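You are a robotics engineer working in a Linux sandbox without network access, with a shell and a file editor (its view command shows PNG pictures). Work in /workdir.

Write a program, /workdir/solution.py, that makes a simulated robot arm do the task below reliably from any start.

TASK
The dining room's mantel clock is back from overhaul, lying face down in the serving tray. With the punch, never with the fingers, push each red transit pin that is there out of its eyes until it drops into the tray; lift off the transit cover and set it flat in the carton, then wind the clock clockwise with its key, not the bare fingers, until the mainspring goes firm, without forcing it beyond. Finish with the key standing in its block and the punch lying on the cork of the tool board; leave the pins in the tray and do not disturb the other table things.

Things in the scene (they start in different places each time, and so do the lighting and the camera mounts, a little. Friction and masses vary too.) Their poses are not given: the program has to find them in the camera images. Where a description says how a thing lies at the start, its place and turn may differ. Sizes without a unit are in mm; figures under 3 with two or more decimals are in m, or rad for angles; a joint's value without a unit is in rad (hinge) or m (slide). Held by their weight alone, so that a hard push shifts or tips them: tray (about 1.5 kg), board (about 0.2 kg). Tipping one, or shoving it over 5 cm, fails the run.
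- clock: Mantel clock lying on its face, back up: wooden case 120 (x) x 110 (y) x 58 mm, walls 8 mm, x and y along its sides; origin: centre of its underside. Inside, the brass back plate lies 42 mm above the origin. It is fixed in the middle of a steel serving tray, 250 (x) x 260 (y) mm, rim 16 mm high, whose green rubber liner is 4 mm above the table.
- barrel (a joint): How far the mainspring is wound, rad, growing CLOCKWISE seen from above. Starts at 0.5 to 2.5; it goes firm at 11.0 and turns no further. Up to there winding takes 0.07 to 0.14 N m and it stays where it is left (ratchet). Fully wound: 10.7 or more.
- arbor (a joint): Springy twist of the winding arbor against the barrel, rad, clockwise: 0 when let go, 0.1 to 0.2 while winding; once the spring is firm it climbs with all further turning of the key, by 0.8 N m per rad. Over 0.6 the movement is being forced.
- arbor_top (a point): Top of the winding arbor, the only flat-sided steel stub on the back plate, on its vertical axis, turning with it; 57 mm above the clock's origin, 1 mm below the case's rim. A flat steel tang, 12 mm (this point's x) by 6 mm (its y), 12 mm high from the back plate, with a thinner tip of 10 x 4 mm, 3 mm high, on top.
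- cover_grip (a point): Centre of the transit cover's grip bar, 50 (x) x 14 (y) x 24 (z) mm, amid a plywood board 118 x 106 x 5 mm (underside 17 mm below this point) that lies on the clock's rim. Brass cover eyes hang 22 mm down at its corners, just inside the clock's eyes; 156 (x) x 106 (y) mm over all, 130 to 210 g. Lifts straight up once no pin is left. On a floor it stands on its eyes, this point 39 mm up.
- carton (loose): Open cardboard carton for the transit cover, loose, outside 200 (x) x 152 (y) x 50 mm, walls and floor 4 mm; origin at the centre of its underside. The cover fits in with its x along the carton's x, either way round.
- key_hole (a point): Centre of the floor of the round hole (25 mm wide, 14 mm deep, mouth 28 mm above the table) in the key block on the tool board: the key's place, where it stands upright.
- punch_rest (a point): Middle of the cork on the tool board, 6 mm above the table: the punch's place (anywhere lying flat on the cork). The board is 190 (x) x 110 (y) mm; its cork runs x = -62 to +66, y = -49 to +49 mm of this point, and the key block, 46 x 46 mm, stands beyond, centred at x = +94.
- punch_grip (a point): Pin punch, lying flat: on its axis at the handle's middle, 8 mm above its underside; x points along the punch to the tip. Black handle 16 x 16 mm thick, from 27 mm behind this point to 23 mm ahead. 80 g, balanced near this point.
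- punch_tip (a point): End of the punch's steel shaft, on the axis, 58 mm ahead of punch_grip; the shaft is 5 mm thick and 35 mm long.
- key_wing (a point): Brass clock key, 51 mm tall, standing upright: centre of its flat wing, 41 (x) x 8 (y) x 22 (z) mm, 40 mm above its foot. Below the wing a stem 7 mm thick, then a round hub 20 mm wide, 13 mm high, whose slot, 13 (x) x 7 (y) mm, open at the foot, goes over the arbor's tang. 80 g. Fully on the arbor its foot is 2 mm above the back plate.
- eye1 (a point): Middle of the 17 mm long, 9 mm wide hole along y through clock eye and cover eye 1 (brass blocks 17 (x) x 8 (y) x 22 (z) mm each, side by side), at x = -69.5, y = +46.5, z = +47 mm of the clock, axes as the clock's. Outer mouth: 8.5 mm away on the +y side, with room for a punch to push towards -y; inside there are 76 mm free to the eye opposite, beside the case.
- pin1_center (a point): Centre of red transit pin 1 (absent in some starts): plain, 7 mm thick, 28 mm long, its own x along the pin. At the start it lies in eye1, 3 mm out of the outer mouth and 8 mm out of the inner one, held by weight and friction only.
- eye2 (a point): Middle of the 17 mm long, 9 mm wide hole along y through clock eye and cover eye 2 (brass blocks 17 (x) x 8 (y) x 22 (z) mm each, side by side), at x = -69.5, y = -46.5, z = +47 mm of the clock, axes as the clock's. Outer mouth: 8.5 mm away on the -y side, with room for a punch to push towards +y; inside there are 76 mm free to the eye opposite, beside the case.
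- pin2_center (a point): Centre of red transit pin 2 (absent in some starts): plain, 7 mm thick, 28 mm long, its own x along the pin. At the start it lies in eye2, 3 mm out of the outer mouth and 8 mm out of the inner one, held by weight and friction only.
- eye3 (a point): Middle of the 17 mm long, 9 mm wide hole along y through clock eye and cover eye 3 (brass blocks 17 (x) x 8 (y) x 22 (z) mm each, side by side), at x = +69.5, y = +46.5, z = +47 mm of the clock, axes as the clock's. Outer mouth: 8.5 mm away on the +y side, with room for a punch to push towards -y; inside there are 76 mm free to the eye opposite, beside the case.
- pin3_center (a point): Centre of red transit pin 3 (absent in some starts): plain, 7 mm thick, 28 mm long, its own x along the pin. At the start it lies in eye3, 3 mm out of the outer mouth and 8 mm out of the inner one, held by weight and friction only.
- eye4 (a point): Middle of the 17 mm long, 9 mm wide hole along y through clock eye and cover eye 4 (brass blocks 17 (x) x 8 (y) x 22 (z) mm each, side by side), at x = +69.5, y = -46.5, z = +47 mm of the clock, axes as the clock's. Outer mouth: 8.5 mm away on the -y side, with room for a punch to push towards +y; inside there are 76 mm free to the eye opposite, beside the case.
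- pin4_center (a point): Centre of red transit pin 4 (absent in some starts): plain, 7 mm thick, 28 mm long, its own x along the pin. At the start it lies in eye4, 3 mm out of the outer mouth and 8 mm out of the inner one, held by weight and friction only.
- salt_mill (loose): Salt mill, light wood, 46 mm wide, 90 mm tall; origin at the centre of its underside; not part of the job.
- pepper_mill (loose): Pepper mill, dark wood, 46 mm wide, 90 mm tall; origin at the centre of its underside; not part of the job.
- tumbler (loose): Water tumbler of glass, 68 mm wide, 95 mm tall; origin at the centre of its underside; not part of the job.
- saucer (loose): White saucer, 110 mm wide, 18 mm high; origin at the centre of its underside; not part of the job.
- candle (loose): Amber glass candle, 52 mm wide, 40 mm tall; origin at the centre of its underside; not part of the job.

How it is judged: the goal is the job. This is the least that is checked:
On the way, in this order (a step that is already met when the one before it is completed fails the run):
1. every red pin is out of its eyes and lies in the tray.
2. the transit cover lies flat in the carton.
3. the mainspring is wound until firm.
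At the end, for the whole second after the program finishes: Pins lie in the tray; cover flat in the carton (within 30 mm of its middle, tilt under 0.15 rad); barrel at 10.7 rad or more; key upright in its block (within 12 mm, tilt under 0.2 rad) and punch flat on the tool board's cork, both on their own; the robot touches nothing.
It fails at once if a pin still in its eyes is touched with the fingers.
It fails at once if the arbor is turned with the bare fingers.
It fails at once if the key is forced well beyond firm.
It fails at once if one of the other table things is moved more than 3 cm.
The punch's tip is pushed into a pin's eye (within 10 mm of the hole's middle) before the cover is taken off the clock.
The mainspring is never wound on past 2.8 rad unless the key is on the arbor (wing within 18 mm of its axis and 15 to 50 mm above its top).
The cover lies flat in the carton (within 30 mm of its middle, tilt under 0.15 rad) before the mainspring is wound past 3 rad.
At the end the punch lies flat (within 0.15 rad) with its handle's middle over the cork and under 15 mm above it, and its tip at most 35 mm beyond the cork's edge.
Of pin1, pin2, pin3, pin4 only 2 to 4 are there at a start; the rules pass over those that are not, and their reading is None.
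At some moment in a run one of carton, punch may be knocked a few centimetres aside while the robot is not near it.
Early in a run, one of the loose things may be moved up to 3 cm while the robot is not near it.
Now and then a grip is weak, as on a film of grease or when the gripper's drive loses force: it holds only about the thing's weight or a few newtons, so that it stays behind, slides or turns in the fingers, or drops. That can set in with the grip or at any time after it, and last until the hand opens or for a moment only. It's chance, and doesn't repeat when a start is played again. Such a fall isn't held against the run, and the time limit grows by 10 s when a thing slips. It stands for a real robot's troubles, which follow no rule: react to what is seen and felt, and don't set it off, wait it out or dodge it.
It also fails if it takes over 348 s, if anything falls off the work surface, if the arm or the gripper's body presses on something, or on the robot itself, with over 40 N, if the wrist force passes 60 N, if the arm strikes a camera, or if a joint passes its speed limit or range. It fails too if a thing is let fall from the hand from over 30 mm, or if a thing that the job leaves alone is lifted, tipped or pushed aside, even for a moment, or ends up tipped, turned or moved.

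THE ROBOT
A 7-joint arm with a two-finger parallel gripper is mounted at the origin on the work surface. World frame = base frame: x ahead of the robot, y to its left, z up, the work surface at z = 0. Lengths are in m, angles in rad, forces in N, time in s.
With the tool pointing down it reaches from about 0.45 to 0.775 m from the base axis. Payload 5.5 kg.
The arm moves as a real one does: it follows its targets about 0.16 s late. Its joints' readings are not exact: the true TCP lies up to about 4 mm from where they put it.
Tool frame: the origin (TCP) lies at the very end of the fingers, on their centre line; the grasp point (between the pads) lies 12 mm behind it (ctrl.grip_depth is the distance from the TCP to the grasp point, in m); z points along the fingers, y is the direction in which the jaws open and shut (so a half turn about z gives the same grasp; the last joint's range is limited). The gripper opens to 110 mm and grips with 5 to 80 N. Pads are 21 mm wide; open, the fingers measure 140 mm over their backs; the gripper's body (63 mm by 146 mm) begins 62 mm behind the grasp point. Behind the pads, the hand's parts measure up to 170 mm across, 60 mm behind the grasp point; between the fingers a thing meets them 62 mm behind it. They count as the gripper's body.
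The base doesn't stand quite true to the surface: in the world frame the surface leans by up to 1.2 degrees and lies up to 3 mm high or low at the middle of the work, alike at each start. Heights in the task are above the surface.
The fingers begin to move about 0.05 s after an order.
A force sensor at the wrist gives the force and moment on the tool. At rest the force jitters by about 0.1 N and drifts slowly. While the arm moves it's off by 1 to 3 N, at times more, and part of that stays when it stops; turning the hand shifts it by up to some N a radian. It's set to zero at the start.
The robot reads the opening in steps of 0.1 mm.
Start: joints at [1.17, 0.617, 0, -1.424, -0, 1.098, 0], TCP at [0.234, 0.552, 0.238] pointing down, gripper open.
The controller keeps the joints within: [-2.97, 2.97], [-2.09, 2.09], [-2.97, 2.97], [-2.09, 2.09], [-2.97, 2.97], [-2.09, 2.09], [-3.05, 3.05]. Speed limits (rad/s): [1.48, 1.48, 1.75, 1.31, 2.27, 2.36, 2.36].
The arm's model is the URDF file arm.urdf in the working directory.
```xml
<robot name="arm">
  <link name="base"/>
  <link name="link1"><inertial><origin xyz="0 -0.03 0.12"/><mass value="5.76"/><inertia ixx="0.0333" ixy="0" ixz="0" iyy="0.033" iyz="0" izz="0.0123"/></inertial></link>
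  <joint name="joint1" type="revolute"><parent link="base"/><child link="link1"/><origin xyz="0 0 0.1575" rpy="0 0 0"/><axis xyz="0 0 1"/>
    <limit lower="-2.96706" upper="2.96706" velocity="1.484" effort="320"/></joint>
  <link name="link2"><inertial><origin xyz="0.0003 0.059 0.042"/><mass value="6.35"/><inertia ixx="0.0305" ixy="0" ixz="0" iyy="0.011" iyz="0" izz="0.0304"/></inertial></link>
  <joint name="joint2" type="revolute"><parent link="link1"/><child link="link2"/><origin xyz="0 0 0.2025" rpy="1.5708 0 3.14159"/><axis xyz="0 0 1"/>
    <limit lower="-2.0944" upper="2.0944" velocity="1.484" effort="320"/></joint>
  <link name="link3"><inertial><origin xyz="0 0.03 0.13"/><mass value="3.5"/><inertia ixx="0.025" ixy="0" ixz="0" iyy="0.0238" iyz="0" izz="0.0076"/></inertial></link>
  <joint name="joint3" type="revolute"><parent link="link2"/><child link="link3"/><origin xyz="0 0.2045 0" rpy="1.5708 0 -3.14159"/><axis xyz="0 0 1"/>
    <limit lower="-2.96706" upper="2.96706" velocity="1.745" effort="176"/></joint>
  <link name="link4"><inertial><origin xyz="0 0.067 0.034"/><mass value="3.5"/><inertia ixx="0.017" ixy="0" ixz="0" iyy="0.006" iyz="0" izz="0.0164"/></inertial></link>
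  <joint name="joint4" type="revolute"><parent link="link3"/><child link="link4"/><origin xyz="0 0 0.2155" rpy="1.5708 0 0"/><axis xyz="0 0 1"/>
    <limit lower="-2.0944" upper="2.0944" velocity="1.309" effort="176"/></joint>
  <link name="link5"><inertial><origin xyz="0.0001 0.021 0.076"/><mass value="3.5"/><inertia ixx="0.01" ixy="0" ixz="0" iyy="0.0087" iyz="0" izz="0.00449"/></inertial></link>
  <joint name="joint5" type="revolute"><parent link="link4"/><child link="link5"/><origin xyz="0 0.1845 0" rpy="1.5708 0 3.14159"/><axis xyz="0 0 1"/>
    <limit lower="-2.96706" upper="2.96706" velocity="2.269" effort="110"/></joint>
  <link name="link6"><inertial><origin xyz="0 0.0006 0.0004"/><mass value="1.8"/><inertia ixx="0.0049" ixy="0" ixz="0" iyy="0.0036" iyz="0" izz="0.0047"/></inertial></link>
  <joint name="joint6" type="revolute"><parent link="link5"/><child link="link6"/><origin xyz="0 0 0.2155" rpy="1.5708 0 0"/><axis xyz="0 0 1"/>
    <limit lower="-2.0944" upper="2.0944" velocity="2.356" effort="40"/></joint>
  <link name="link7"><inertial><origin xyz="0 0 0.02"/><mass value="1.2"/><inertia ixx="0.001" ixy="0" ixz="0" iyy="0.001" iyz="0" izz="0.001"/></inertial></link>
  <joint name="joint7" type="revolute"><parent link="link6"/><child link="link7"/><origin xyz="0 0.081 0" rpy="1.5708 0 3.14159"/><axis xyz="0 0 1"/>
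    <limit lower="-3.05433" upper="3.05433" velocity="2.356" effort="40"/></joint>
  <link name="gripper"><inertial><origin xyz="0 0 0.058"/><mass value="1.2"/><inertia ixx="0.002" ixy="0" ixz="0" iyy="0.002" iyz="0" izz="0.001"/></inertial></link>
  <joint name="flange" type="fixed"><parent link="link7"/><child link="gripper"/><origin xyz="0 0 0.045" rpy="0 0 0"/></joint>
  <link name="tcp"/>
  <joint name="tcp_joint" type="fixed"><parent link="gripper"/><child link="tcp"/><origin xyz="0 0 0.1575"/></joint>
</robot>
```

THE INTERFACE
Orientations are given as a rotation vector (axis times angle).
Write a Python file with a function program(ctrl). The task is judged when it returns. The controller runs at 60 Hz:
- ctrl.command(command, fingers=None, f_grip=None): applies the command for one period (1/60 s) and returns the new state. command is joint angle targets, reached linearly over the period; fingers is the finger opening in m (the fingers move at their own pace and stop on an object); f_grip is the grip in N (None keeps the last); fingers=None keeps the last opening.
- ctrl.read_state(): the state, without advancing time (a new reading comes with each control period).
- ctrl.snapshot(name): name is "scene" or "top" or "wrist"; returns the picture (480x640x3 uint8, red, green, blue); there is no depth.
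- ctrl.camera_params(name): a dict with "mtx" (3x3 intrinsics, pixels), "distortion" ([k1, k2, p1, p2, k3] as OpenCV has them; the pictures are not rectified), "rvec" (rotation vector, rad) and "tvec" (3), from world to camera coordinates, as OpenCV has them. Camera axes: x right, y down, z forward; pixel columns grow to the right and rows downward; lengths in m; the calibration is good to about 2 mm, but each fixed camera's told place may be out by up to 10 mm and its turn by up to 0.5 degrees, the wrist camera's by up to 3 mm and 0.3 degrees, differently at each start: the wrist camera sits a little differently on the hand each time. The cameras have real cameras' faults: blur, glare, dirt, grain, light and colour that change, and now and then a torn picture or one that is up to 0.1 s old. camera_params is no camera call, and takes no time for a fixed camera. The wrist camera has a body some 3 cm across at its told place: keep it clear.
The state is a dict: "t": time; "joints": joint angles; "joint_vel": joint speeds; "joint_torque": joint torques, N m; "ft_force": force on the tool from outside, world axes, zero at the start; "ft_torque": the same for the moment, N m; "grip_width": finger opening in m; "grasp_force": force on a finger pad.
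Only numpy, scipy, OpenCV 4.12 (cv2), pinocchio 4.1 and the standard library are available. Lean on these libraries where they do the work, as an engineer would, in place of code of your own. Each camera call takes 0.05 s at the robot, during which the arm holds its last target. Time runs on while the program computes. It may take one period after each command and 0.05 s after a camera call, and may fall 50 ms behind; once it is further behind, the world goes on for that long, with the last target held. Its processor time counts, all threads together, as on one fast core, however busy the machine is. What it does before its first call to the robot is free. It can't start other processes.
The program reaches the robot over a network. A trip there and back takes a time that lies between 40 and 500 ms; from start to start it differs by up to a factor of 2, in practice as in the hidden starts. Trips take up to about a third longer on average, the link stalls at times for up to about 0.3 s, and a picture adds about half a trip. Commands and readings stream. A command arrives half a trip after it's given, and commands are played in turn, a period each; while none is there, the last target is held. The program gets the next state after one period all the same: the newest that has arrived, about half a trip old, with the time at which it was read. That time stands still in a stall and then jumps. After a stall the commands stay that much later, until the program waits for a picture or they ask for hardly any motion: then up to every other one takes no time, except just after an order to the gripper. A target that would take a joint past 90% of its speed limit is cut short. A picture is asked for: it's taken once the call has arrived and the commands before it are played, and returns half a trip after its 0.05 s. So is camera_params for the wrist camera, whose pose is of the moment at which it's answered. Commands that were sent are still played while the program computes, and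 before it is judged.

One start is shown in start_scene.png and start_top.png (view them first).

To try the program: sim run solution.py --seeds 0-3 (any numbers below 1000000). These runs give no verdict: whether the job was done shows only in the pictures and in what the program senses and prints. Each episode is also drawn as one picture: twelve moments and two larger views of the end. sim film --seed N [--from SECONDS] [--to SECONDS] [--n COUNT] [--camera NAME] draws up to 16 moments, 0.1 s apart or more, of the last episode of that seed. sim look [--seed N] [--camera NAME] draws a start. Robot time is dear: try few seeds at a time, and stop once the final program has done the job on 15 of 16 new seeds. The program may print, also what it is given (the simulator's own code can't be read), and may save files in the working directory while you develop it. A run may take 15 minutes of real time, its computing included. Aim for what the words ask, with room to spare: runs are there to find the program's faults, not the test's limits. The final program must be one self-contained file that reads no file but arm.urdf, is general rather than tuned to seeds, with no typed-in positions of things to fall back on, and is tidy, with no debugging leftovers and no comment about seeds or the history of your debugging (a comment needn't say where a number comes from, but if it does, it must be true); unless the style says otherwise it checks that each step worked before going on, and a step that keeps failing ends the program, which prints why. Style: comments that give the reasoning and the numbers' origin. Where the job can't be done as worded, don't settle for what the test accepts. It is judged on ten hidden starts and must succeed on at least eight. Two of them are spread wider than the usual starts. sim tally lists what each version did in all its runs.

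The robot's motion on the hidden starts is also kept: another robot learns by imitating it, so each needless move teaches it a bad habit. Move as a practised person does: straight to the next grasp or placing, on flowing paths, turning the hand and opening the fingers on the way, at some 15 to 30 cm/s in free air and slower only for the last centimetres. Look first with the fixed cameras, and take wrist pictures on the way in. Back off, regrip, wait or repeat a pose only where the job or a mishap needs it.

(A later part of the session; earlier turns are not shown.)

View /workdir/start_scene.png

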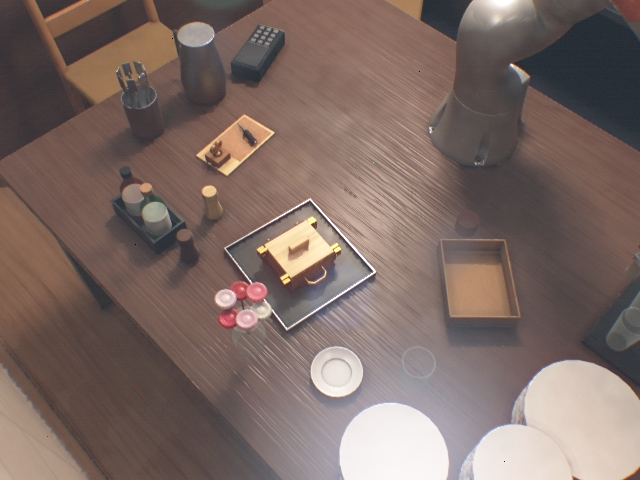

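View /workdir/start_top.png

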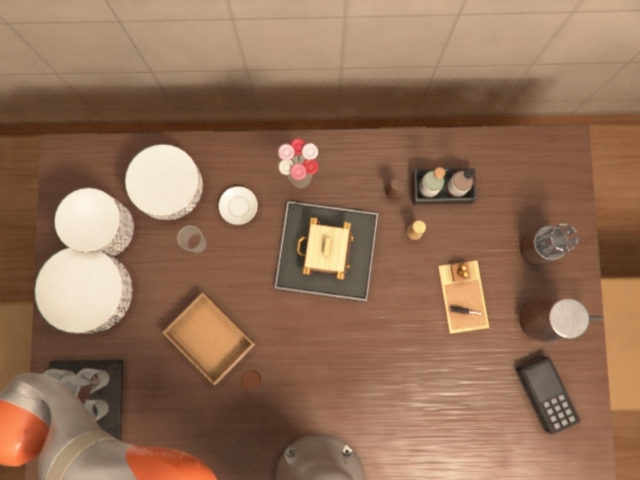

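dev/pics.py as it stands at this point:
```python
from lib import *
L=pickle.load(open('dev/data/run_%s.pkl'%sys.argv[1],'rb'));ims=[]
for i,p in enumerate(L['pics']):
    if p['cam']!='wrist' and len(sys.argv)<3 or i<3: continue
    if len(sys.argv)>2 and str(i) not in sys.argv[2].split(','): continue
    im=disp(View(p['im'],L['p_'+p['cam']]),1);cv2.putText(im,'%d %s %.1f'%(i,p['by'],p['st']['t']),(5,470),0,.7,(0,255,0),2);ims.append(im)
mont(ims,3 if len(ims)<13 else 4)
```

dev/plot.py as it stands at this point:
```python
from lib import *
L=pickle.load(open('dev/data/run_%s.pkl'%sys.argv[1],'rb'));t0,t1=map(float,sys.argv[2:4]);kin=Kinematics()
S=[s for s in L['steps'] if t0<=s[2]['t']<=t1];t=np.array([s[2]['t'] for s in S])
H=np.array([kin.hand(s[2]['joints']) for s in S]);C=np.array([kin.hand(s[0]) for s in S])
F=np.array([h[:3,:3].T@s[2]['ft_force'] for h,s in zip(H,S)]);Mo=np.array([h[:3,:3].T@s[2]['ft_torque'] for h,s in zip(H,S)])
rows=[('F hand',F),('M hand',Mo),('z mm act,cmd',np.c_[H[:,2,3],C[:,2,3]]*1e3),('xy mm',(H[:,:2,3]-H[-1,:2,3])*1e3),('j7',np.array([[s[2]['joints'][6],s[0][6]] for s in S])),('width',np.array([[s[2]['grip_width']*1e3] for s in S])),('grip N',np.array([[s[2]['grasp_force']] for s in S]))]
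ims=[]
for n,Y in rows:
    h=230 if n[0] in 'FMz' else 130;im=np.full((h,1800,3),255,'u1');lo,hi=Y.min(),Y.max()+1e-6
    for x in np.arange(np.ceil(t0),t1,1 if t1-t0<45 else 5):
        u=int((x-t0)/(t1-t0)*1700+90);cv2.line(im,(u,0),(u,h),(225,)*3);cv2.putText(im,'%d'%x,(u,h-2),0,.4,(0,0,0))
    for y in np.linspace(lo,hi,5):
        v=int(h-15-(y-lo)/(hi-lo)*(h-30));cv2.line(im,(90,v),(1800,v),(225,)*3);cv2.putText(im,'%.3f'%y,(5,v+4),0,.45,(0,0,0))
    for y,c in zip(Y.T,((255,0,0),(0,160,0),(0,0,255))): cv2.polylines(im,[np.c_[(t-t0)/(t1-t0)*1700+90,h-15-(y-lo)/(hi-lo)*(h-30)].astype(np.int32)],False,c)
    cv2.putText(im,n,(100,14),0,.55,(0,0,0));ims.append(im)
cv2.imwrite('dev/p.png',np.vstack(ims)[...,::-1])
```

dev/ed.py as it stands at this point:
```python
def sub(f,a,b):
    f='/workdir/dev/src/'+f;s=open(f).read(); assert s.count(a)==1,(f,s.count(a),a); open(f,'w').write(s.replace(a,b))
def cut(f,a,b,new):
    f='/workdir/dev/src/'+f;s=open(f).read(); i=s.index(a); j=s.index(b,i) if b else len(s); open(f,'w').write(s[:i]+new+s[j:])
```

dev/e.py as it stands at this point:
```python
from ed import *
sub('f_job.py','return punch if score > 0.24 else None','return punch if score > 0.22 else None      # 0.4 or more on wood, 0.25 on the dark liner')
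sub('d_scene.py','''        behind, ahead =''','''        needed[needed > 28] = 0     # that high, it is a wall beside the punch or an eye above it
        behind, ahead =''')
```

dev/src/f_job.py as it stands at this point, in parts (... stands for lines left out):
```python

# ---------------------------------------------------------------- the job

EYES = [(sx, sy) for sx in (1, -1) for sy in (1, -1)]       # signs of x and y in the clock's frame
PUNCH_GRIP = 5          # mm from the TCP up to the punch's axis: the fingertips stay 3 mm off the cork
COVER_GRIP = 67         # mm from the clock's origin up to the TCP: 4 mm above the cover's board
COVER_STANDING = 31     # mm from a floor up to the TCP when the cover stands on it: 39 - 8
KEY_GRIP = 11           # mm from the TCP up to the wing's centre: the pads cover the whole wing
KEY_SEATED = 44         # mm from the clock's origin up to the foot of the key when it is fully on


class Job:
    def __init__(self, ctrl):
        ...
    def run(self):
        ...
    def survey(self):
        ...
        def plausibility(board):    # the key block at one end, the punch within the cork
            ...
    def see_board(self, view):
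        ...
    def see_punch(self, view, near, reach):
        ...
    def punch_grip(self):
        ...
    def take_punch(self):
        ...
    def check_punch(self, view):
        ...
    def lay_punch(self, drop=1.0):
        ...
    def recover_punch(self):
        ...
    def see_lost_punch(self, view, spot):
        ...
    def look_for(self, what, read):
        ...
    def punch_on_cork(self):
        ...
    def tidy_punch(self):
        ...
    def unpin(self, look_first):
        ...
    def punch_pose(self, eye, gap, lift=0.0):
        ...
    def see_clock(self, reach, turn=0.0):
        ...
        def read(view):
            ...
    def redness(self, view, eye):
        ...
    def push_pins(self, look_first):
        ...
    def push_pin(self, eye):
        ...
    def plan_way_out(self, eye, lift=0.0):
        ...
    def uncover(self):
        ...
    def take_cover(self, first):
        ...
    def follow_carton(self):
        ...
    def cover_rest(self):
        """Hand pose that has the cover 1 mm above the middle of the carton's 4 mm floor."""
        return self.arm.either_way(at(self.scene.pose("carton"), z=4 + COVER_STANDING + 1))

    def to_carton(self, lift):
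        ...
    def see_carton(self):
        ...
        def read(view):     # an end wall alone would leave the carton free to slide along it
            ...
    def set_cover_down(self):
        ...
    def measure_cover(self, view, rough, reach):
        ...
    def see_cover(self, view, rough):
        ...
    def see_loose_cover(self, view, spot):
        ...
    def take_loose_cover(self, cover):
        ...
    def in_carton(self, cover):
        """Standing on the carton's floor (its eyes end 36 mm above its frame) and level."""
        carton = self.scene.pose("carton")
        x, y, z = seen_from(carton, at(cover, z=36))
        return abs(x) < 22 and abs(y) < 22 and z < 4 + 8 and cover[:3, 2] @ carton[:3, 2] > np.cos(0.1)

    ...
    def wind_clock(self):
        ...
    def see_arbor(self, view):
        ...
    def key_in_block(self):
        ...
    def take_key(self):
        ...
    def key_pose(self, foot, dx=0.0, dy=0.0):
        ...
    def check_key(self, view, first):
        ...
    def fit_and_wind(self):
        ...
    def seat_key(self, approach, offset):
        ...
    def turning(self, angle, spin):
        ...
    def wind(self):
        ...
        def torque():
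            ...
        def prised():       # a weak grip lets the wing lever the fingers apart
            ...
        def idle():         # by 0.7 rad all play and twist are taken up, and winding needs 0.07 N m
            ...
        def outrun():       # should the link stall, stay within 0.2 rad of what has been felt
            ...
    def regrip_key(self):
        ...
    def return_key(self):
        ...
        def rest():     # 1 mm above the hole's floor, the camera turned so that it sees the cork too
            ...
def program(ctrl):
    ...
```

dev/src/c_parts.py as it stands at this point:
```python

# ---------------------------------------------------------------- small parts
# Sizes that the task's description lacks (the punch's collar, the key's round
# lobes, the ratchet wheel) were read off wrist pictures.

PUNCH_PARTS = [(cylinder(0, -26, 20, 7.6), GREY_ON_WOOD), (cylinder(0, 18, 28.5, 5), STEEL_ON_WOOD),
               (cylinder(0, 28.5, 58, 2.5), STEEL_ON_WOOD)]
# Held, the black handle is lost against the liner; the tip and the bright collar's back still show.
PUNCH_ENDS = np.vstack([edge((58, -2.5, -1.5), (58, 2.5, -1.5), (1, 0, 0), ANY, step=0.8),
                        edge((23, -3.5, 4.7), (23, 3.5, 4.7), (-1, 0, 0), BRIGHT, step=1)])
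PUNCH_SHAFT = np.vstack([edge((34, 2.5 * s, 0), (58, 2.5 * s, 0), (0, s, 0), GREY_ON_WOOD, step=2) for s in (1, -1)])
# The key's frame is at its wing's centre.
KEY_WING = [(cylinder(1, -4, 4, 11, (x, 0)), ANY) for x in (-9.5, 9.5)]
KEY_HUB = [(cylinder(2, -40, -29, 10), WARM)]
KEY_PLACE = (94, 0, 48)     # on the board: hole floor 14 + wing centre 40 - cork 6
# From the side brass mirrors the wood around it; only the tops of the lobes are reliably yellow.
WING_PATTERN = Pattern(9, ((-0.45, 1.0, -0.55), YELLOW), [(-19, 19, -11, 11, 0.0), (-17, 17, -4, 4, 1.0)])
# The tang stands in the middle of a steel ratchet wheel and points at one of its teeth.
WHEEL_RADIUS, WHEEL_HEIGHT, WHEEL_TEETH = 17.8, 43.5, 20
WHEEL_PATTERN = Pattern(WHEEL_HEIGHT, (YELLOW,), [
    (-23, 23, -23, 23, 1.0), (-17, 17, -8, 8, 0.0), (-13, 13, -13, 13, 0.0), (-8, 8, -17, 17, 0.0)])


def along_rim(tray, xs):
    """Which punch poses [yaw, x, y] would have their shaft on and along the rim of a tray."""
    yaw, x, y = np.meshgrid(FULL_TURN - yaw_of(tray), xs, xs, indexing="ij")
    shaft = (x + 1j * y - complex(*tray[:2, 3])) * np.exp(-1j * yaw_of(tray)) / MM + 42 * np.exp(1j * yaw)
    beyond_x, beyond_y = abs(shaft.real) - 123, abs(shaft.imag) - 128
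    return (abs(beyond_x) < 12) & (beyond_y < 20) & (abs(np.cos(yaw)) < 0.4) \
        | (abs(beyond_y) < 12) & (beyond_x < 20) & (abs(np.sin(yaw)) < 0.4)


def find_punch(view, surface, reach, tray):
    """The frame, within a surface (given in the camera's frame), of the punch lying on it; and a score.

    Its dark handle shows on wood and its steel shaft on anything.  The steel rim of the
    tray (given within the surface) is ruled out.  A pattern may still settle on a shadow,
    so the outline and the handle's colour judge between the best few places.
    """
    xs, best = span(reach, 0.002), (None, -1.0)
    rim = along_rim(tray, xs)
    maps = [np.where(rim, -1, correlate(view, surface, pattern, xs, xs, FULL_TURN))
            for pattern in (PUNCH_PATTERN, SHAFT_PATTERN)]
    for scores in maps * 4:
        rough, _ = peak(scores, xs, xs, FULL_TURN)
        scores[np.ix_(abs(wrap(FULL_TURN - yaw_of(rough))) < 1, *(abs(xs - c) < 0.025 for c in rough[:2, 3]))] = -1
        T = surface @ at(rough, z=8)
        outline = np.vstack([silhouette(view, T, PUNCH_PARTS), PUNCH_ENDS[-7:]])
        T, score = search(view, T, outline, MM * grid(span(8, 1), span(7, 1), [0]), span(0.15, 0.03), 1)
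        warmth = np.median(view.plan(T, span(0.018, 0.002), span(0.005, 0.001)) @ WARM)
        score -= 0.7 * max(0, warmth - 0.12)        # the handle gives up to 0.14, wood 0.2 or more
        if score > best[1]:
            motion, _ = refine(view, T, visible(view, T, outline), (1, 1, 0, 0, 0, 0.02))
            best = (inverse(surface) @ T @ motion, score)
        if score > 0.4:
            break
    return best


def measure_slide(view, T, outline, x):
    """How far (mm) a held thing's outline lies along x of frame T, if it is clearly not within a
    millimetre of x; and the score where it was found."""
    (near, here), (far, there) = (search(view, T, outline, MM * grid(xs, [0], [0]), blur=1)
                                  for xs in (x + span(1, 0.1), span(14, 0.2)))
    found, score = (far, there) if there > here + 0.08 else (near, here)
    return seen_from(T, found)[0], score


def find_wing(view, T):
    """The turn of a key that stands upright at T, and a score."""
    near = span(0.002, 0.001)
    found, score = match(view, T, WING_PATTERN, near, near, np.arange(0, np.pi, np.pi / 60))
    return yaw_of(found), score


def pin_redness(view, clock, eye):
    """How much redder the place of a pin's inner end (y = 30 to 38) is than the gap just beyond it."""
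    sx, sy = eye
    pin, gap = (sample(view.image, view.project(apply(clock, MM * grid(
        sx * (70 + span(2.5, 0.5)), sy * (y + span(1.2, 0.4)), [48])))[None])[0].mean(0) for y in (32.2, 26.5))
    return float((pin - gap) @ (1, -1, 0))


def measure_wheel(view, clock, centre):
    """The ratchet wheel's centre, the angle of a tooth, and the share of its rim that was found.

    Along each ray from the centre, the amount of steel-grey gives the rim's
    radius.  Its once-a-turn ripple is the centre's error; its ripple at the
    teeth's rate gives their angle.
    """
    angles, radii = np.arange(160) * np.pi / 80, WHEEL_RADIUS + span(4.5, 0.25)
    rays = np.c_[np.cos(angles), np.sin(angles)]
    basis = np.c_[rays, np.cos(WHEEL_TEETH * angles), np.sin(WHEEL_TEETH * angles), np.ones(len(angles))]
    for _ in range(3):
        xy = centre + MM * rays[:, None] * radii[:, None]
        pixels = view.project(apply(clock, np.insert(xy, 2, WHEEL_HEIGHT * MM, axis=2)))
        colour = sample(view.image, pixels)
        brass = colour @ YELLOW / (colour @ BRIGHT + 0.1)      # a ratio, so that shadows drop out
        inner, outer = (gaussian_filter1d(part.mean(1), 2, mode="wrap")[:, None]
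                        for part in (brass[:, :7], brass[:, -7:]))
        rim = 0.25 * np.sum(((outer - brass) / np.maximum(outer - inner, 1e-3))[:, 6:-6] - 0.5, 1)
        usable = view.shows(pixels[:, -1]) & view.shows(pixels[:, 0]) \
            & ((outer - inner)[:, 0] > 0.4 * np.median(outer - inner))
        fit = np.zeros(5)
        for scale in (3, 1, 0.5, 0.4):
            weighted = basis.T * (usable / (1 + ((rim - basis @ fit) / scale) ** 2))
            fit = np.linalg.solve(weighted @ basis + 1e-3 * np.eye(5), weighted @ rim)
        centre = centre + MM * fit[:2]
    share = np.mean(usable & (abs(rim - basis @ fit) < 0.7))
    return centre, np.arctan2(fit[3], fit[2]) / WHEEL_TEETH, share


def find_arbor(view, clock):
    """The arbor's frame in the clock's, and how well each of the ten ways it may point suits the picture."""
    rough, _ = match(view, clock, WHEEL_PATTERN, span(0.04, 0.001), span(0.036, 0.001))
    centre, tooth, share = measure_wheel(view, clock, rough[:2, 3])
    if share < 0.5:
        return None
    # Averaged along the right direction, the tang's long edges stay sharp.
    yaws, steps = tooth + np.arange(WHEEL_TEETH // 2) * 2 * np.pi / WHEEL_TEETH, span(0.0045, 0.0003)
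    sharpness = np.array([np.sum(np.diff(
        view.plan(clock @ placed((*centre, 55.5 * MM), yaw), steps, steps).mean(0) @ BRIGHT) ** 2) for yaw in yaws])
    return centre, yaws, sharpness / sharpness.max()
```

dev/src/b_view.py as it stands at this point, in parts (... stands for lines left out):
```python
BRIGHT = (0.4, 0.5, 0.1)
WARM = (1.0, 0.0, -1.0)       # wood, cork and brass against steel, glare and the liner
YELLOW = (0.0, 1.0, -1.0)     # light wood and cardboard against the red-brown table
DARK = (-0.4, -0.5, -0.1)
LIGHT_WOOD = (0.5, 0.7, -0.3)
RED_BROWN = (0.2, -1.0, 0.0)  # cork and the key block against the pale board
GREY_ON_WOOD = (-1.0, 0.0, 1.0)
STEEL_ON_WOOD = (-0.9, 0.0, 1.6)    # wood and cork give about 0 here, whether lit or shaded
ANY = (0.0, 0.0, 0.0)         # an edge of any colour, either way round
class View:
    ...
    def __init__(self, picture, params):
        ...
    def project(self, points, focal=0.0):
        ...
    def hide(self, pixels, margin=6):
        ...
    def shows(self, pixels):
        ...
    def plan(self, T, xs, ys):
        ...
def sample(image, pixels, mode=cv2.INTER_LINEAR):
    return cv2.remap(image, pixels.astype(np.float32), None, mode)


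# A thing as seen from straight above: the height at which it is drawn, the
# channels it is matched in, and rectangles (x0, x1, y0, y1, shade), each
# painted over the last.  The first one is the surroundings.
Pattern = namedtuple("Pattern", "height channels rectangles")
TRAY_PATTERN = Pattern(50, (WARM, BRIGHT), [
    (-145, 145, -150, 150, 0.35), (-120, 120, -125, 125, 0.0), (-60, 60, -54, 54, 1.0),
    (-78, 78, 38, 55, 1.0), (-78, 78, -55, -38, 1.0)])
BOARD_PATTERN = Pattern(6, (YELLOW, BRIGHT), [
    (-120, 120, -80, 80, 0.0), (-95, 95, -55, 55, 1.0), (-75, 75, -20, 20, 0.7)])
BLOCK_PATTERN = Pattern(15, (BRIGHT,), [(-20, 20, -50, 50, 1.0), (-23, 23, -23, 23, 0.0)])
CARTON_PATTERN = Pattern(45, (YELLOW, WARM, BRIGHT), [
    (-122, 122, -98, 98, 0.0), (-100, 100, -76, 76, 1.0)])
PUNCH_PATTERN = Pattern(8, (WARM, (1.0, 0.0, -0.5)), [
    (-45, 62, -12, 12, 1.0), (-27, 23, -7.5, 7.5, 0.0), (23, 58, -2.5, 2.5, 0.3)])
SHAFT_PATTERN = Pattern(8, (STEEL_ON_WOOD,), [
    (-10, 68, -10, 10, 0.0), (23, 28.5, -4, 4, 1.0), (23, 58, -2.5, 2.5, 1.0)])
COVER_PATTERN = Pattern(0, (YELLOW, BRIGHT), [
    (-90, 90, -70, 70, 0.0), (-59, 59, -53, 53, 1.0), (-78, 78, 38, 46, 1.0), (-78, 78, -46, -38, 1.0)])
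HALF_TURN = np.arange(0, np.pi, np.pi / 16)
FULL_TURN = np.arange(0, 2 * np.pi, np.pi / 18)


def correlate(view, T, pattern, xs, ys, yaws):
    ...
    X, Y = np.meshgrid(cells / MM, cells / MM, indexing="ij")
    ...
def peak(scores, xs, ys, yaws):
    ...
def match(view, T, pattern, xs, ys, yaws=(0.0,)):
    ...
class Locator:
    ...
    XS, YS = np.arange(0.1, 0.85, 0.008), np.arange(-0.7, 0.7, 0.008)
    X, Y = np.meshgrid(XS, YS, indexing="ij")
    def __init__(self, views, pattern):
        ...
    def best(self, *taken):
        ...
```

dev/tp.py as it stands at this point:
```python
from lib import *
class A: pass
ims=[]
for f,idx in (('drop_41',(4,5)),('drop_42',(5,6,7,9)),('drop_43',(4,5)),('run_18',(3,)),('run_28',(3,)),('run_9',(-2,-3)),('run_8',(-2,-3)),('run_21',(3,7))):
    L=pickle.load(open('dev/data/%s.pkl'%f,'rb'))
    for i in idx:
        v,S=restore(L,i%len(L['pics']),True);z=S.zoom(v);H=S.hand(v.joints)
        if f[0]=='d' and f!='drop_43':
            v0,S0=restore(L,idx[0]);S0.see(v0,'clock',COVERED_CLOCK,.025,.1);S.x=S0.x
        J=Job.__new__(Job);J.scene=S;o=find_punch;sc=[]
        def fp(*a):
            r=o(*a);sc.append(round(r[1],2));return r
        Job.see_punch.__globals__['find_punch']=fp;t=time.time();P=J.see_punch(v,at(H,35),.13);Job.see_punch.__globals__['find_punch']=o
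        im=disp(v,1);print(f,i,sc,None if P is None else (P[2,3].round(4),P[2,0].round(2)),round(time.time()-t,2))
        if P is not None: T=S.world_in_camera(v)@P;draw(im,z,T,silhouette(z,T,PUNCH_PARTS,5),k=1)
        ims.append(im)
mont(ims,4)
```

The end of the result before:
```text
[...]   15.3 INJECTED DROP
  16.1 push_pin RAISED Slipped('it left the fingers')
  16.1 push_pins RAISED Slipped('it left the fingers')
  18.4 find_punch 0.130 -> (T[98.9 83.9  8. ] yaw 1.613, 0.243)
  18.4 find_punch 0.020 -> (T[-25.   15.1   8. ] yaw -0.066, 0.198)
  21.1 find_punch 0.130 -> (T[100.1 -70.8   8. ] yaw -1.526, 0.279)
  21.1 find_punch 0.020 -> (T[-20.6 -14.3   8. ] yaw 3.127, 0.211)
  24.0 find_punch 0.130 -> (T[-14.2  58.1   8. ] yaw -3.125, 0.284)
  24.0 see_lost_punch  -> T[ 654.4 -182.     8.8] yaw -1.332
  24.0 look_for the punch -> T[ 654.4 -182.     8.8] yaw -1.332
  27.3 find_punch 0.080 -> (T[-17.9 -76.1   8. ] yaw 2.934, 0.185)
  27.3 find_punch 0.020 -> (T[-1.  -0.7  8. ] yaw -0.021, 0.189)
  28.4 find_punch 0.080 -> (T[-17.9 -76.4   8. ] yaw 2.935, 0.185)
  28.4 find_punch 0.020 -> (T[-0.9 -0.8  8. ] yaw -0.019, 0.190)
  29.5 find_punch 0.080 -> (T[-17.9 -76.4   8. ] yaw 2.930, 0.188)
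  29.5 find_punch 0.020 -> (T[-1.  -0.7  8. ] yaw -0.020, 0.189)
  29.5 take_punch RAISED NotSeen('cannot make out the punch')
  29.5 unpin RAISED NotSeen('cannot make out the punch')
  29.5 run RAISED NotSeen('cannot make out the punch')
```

```bash
cd /workdir/dev; cp data/run_45.pkl data/drop_45.pkl; python3 pics.py 45 5,6,7,8,9,10; python3 plot.py 41 45 68
```

View /workdir/dev/m.png

View /workdir/dev/p.png

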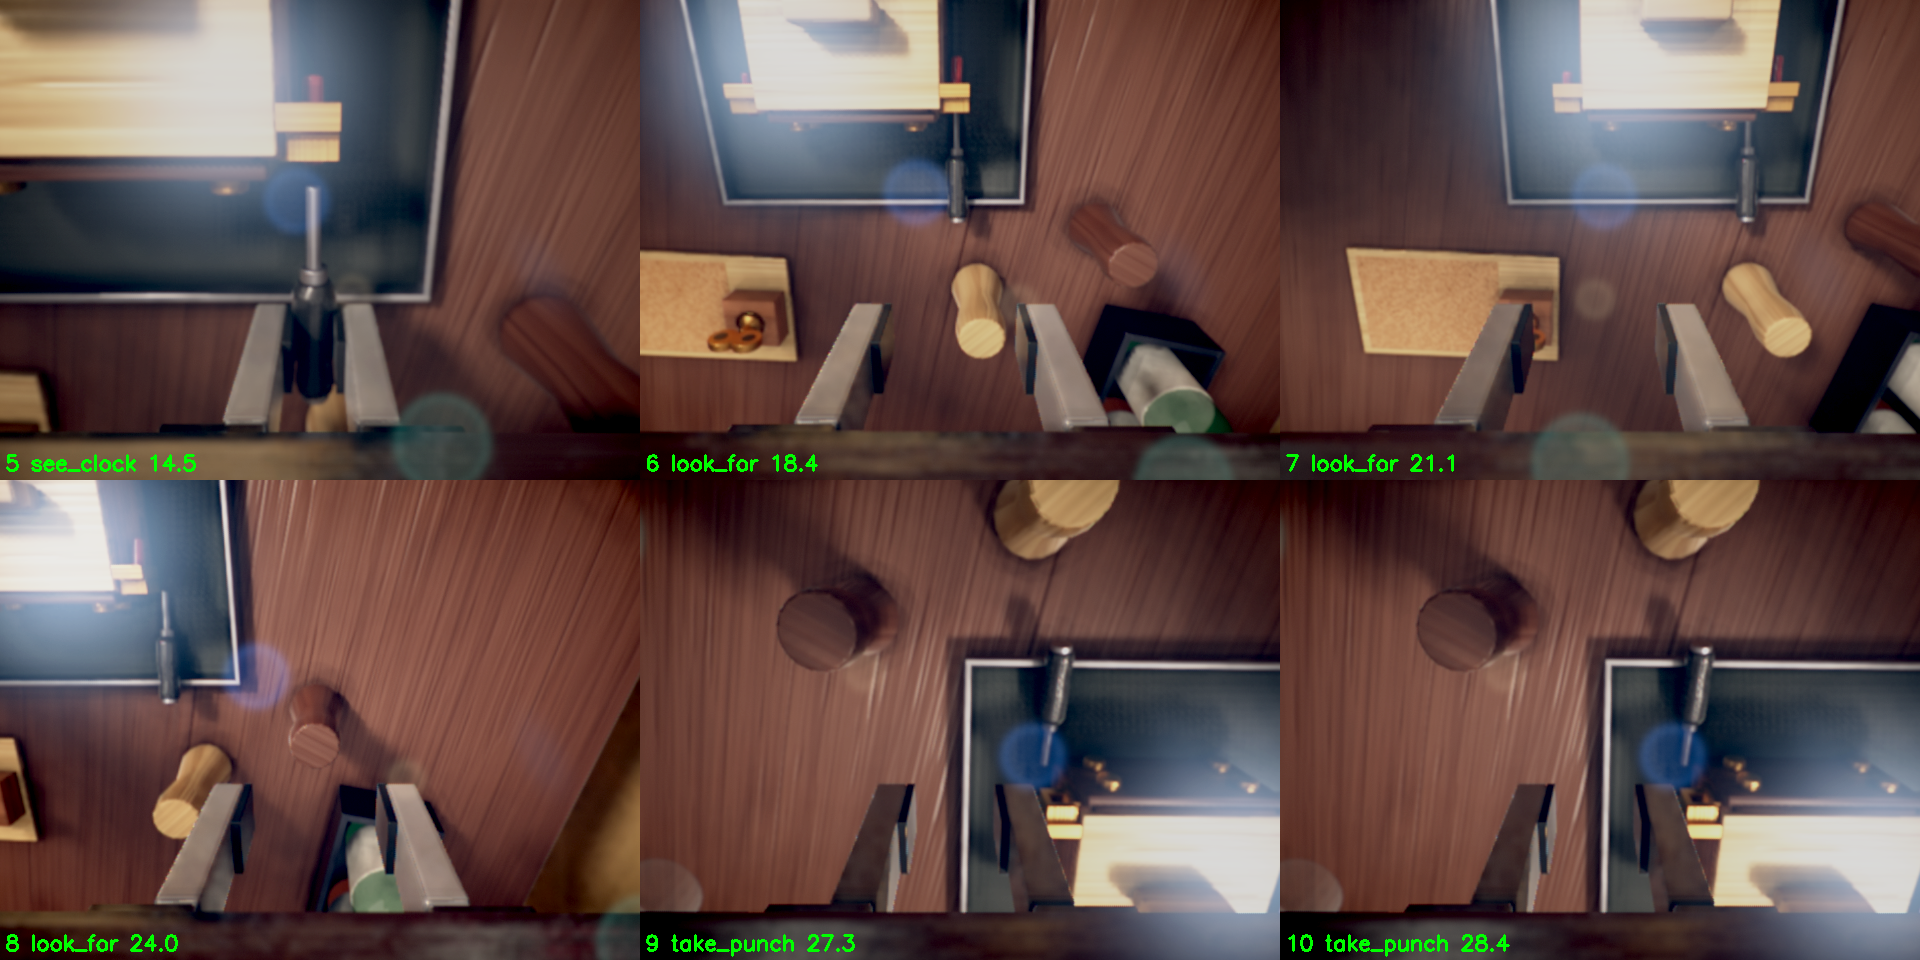

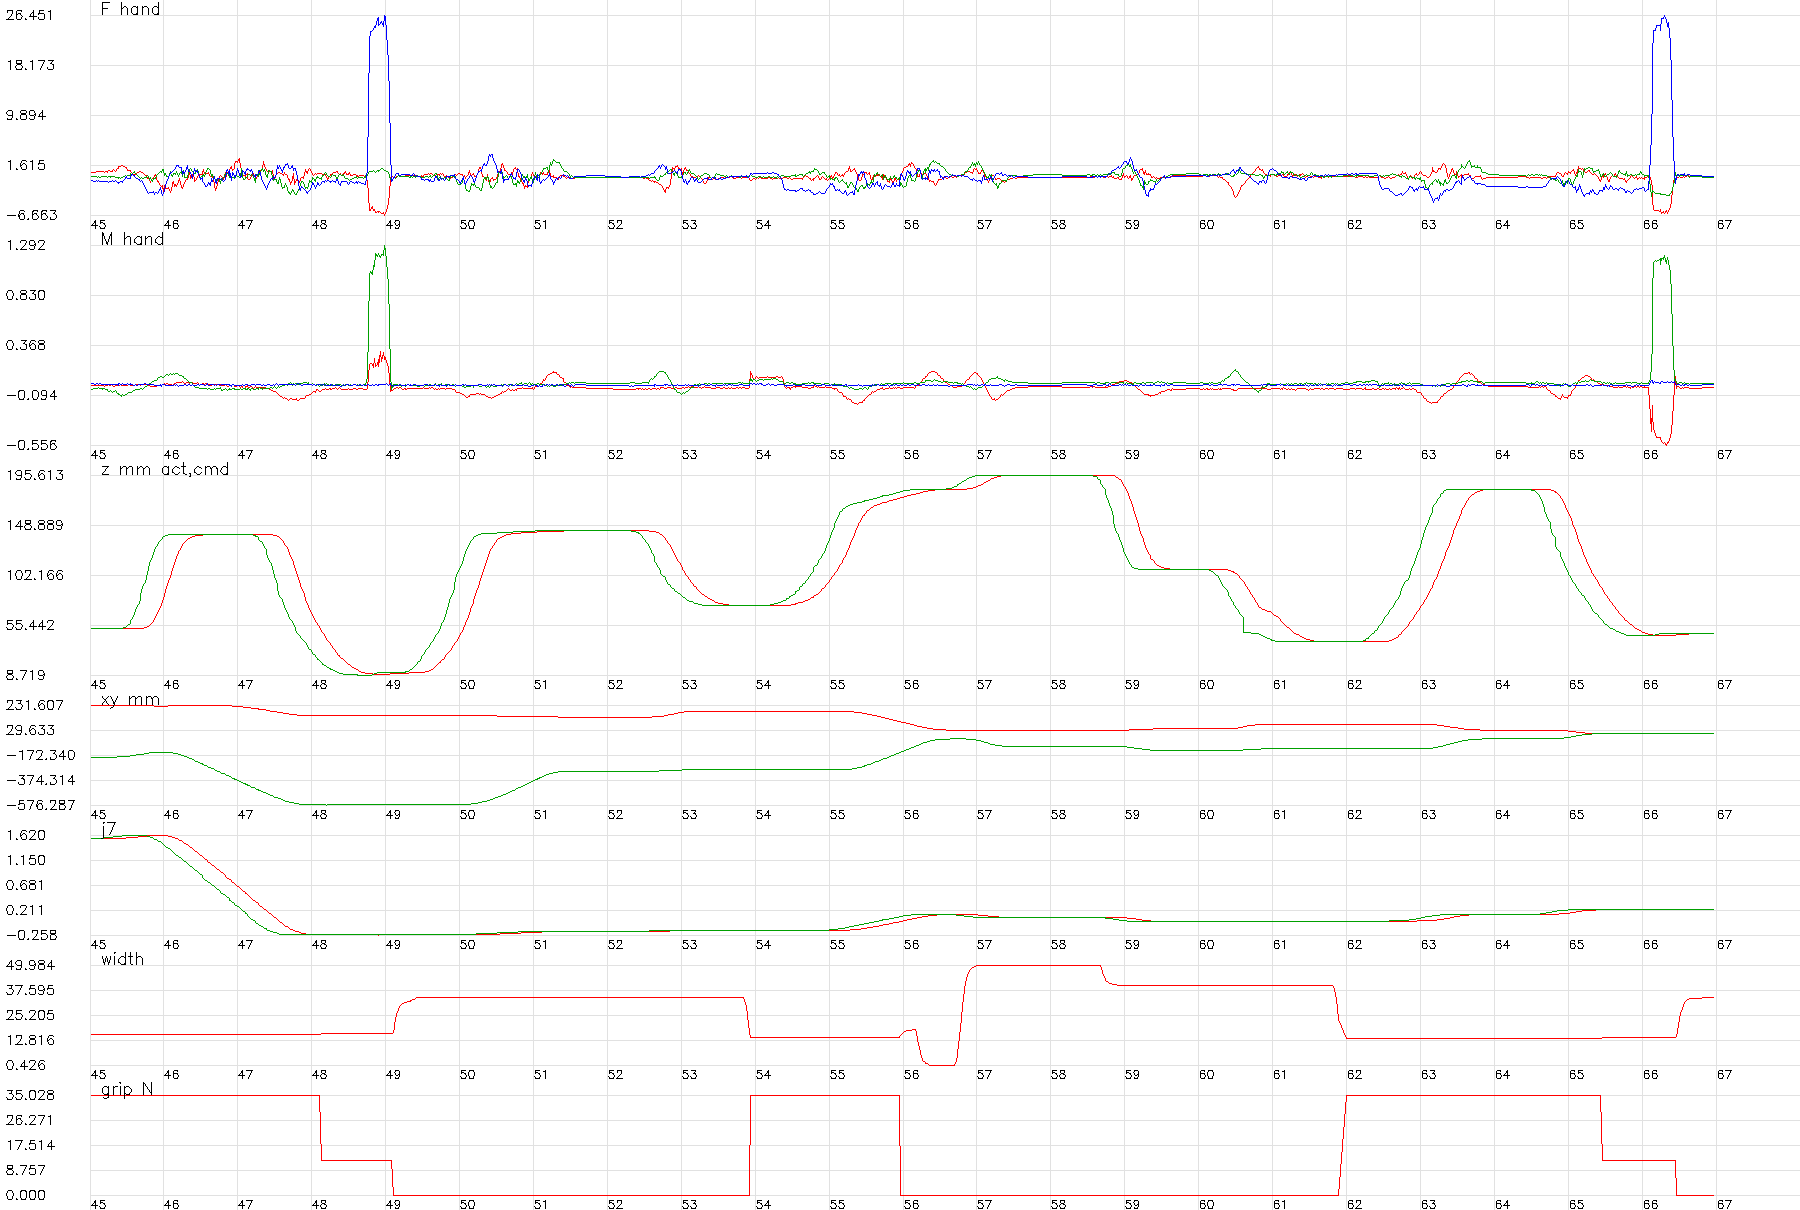

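```bash
cd /workdir/dev; cat > e.py <<'E'
from ed import *
sub('f_job.py','''        return self.arm.either_way(at(self.scene.pose("carton"), z=4 + COVER_STANDING + 1))''','''        return self.arm.either_way(at(self.scene.pose("carton"), z=4 + 1 - COVER_FEET) @ inverse(self.held))''')
sub('f_job.py','''COVER_STANDING = 31     # mm from a floor up to the TCP when the cover stands on it: 39 - 8''','''COVER_FEET = 36         # mm from the clock's origin up to the lower ends of the seated cover's eyes''')
sub('f_job.py','''"""Standing on the carton's floor (its eyes end 36 mm above its frame) and level."""''','''"""Standing on the carton's floor and level."""''')
sub('f_job.py','at(cover, z=36))','at(cover, z=COVER_FEET))')
sub('c_parts.py','''        T = surface @ at(rough, z=8)
        outline = np.vstack([silhouette(view, T, PUNCH_PARTS), PUNCH_ENDS[-7:]])
''','''        T, parts = surface @ at(rough, z=8), PUNCH_PARTS
        if max(abs(seen_from(tray, rough)[:2])) < 130:      # the handle may be lighter or darker than the liner
            parts = [(parts[0][0], ANY), *parts[1:]]
        outline = np.vstack([silhouette(view, T, parts), PUNCH_ENDS[-7:]])
''')
sub('c_parts.py','for pattern in (PUNCH_PATTERN, SHAFT_PATTERN)]','for pattern in (PUNCH_PATTERN, SHAFT_PATTERN, GLOSSY_PUNCH_PATTERN)]')
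sub('c_parts.py','maps * 4','maps * 3')
sub('b_view.py','COVER_PATTERN =','''GLOSSY_PUNCH_PATTERN = Pattern(8, (STEEL_ON_WOOD,), [
    (-35, 66, -13, 13, 0.0), (-27, 28.5, -5, 5, 0.7), (23, 58, -2.5, 2.5, 1.0)])
COVER_PATTERN =''')
E
python3 e.py; sed -i "s/for f,idx in .*/for f,idx in (('drop_41',(4,5)),('drop_42',(5,6,7,9)),('drop_45',(6,7,8,9)),('run_41',(5,)),('run_42',(7,))):/; s/if f\[0\]=='d' and f!='drop_43':/if f in('drop_41','drop_42'):/" tp.py; python3 tp.py
```

View /workdir/dev/m.png

```text
drop_41 4 [0.45, 0.48] (np.float64(0.0161), np.float64(0.11)) 0.7
drop_41 5 [np.float64(0.38)] (np.float64(0.0159), np.float64(0.1)) 0.69
drop_42 5 [0.46, 0.45] (np.float64(0.0168), np.float64(0.11)) 0.63
drop_42 6 [0.31, 0.33] (np.float64(0.0169), np.float64(0.12)) 1.28
drop_42 7 [0.42, 0.44] (np.float64(0.0168), np.float64(0.11)) 0.72
drop_42 9 [0.43, 0.41] (np.float64(0.0167), np.float64(0.11)) 0.88
drop_45 6 [0.23, 0.21] None 1.86
drop_45 7 [0.29, 0.24] (np.float64(0.0767), np.float64(0.0)) 1.67
drop_45 8 [0.28] (np.float64(0.0088), np.float64(-0.01)) 0.56
drop_45 9 [0.26, 0.29] (np.float64(0.0146), np.float64(0.08)) 1.24
run_41 5 [0.36] (np.float64(0.0162), np.float64(0.1)) 0.83
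run_42 7 [0.58] (np.float64(0.0136), np.float64(0.0)) 0.35
```

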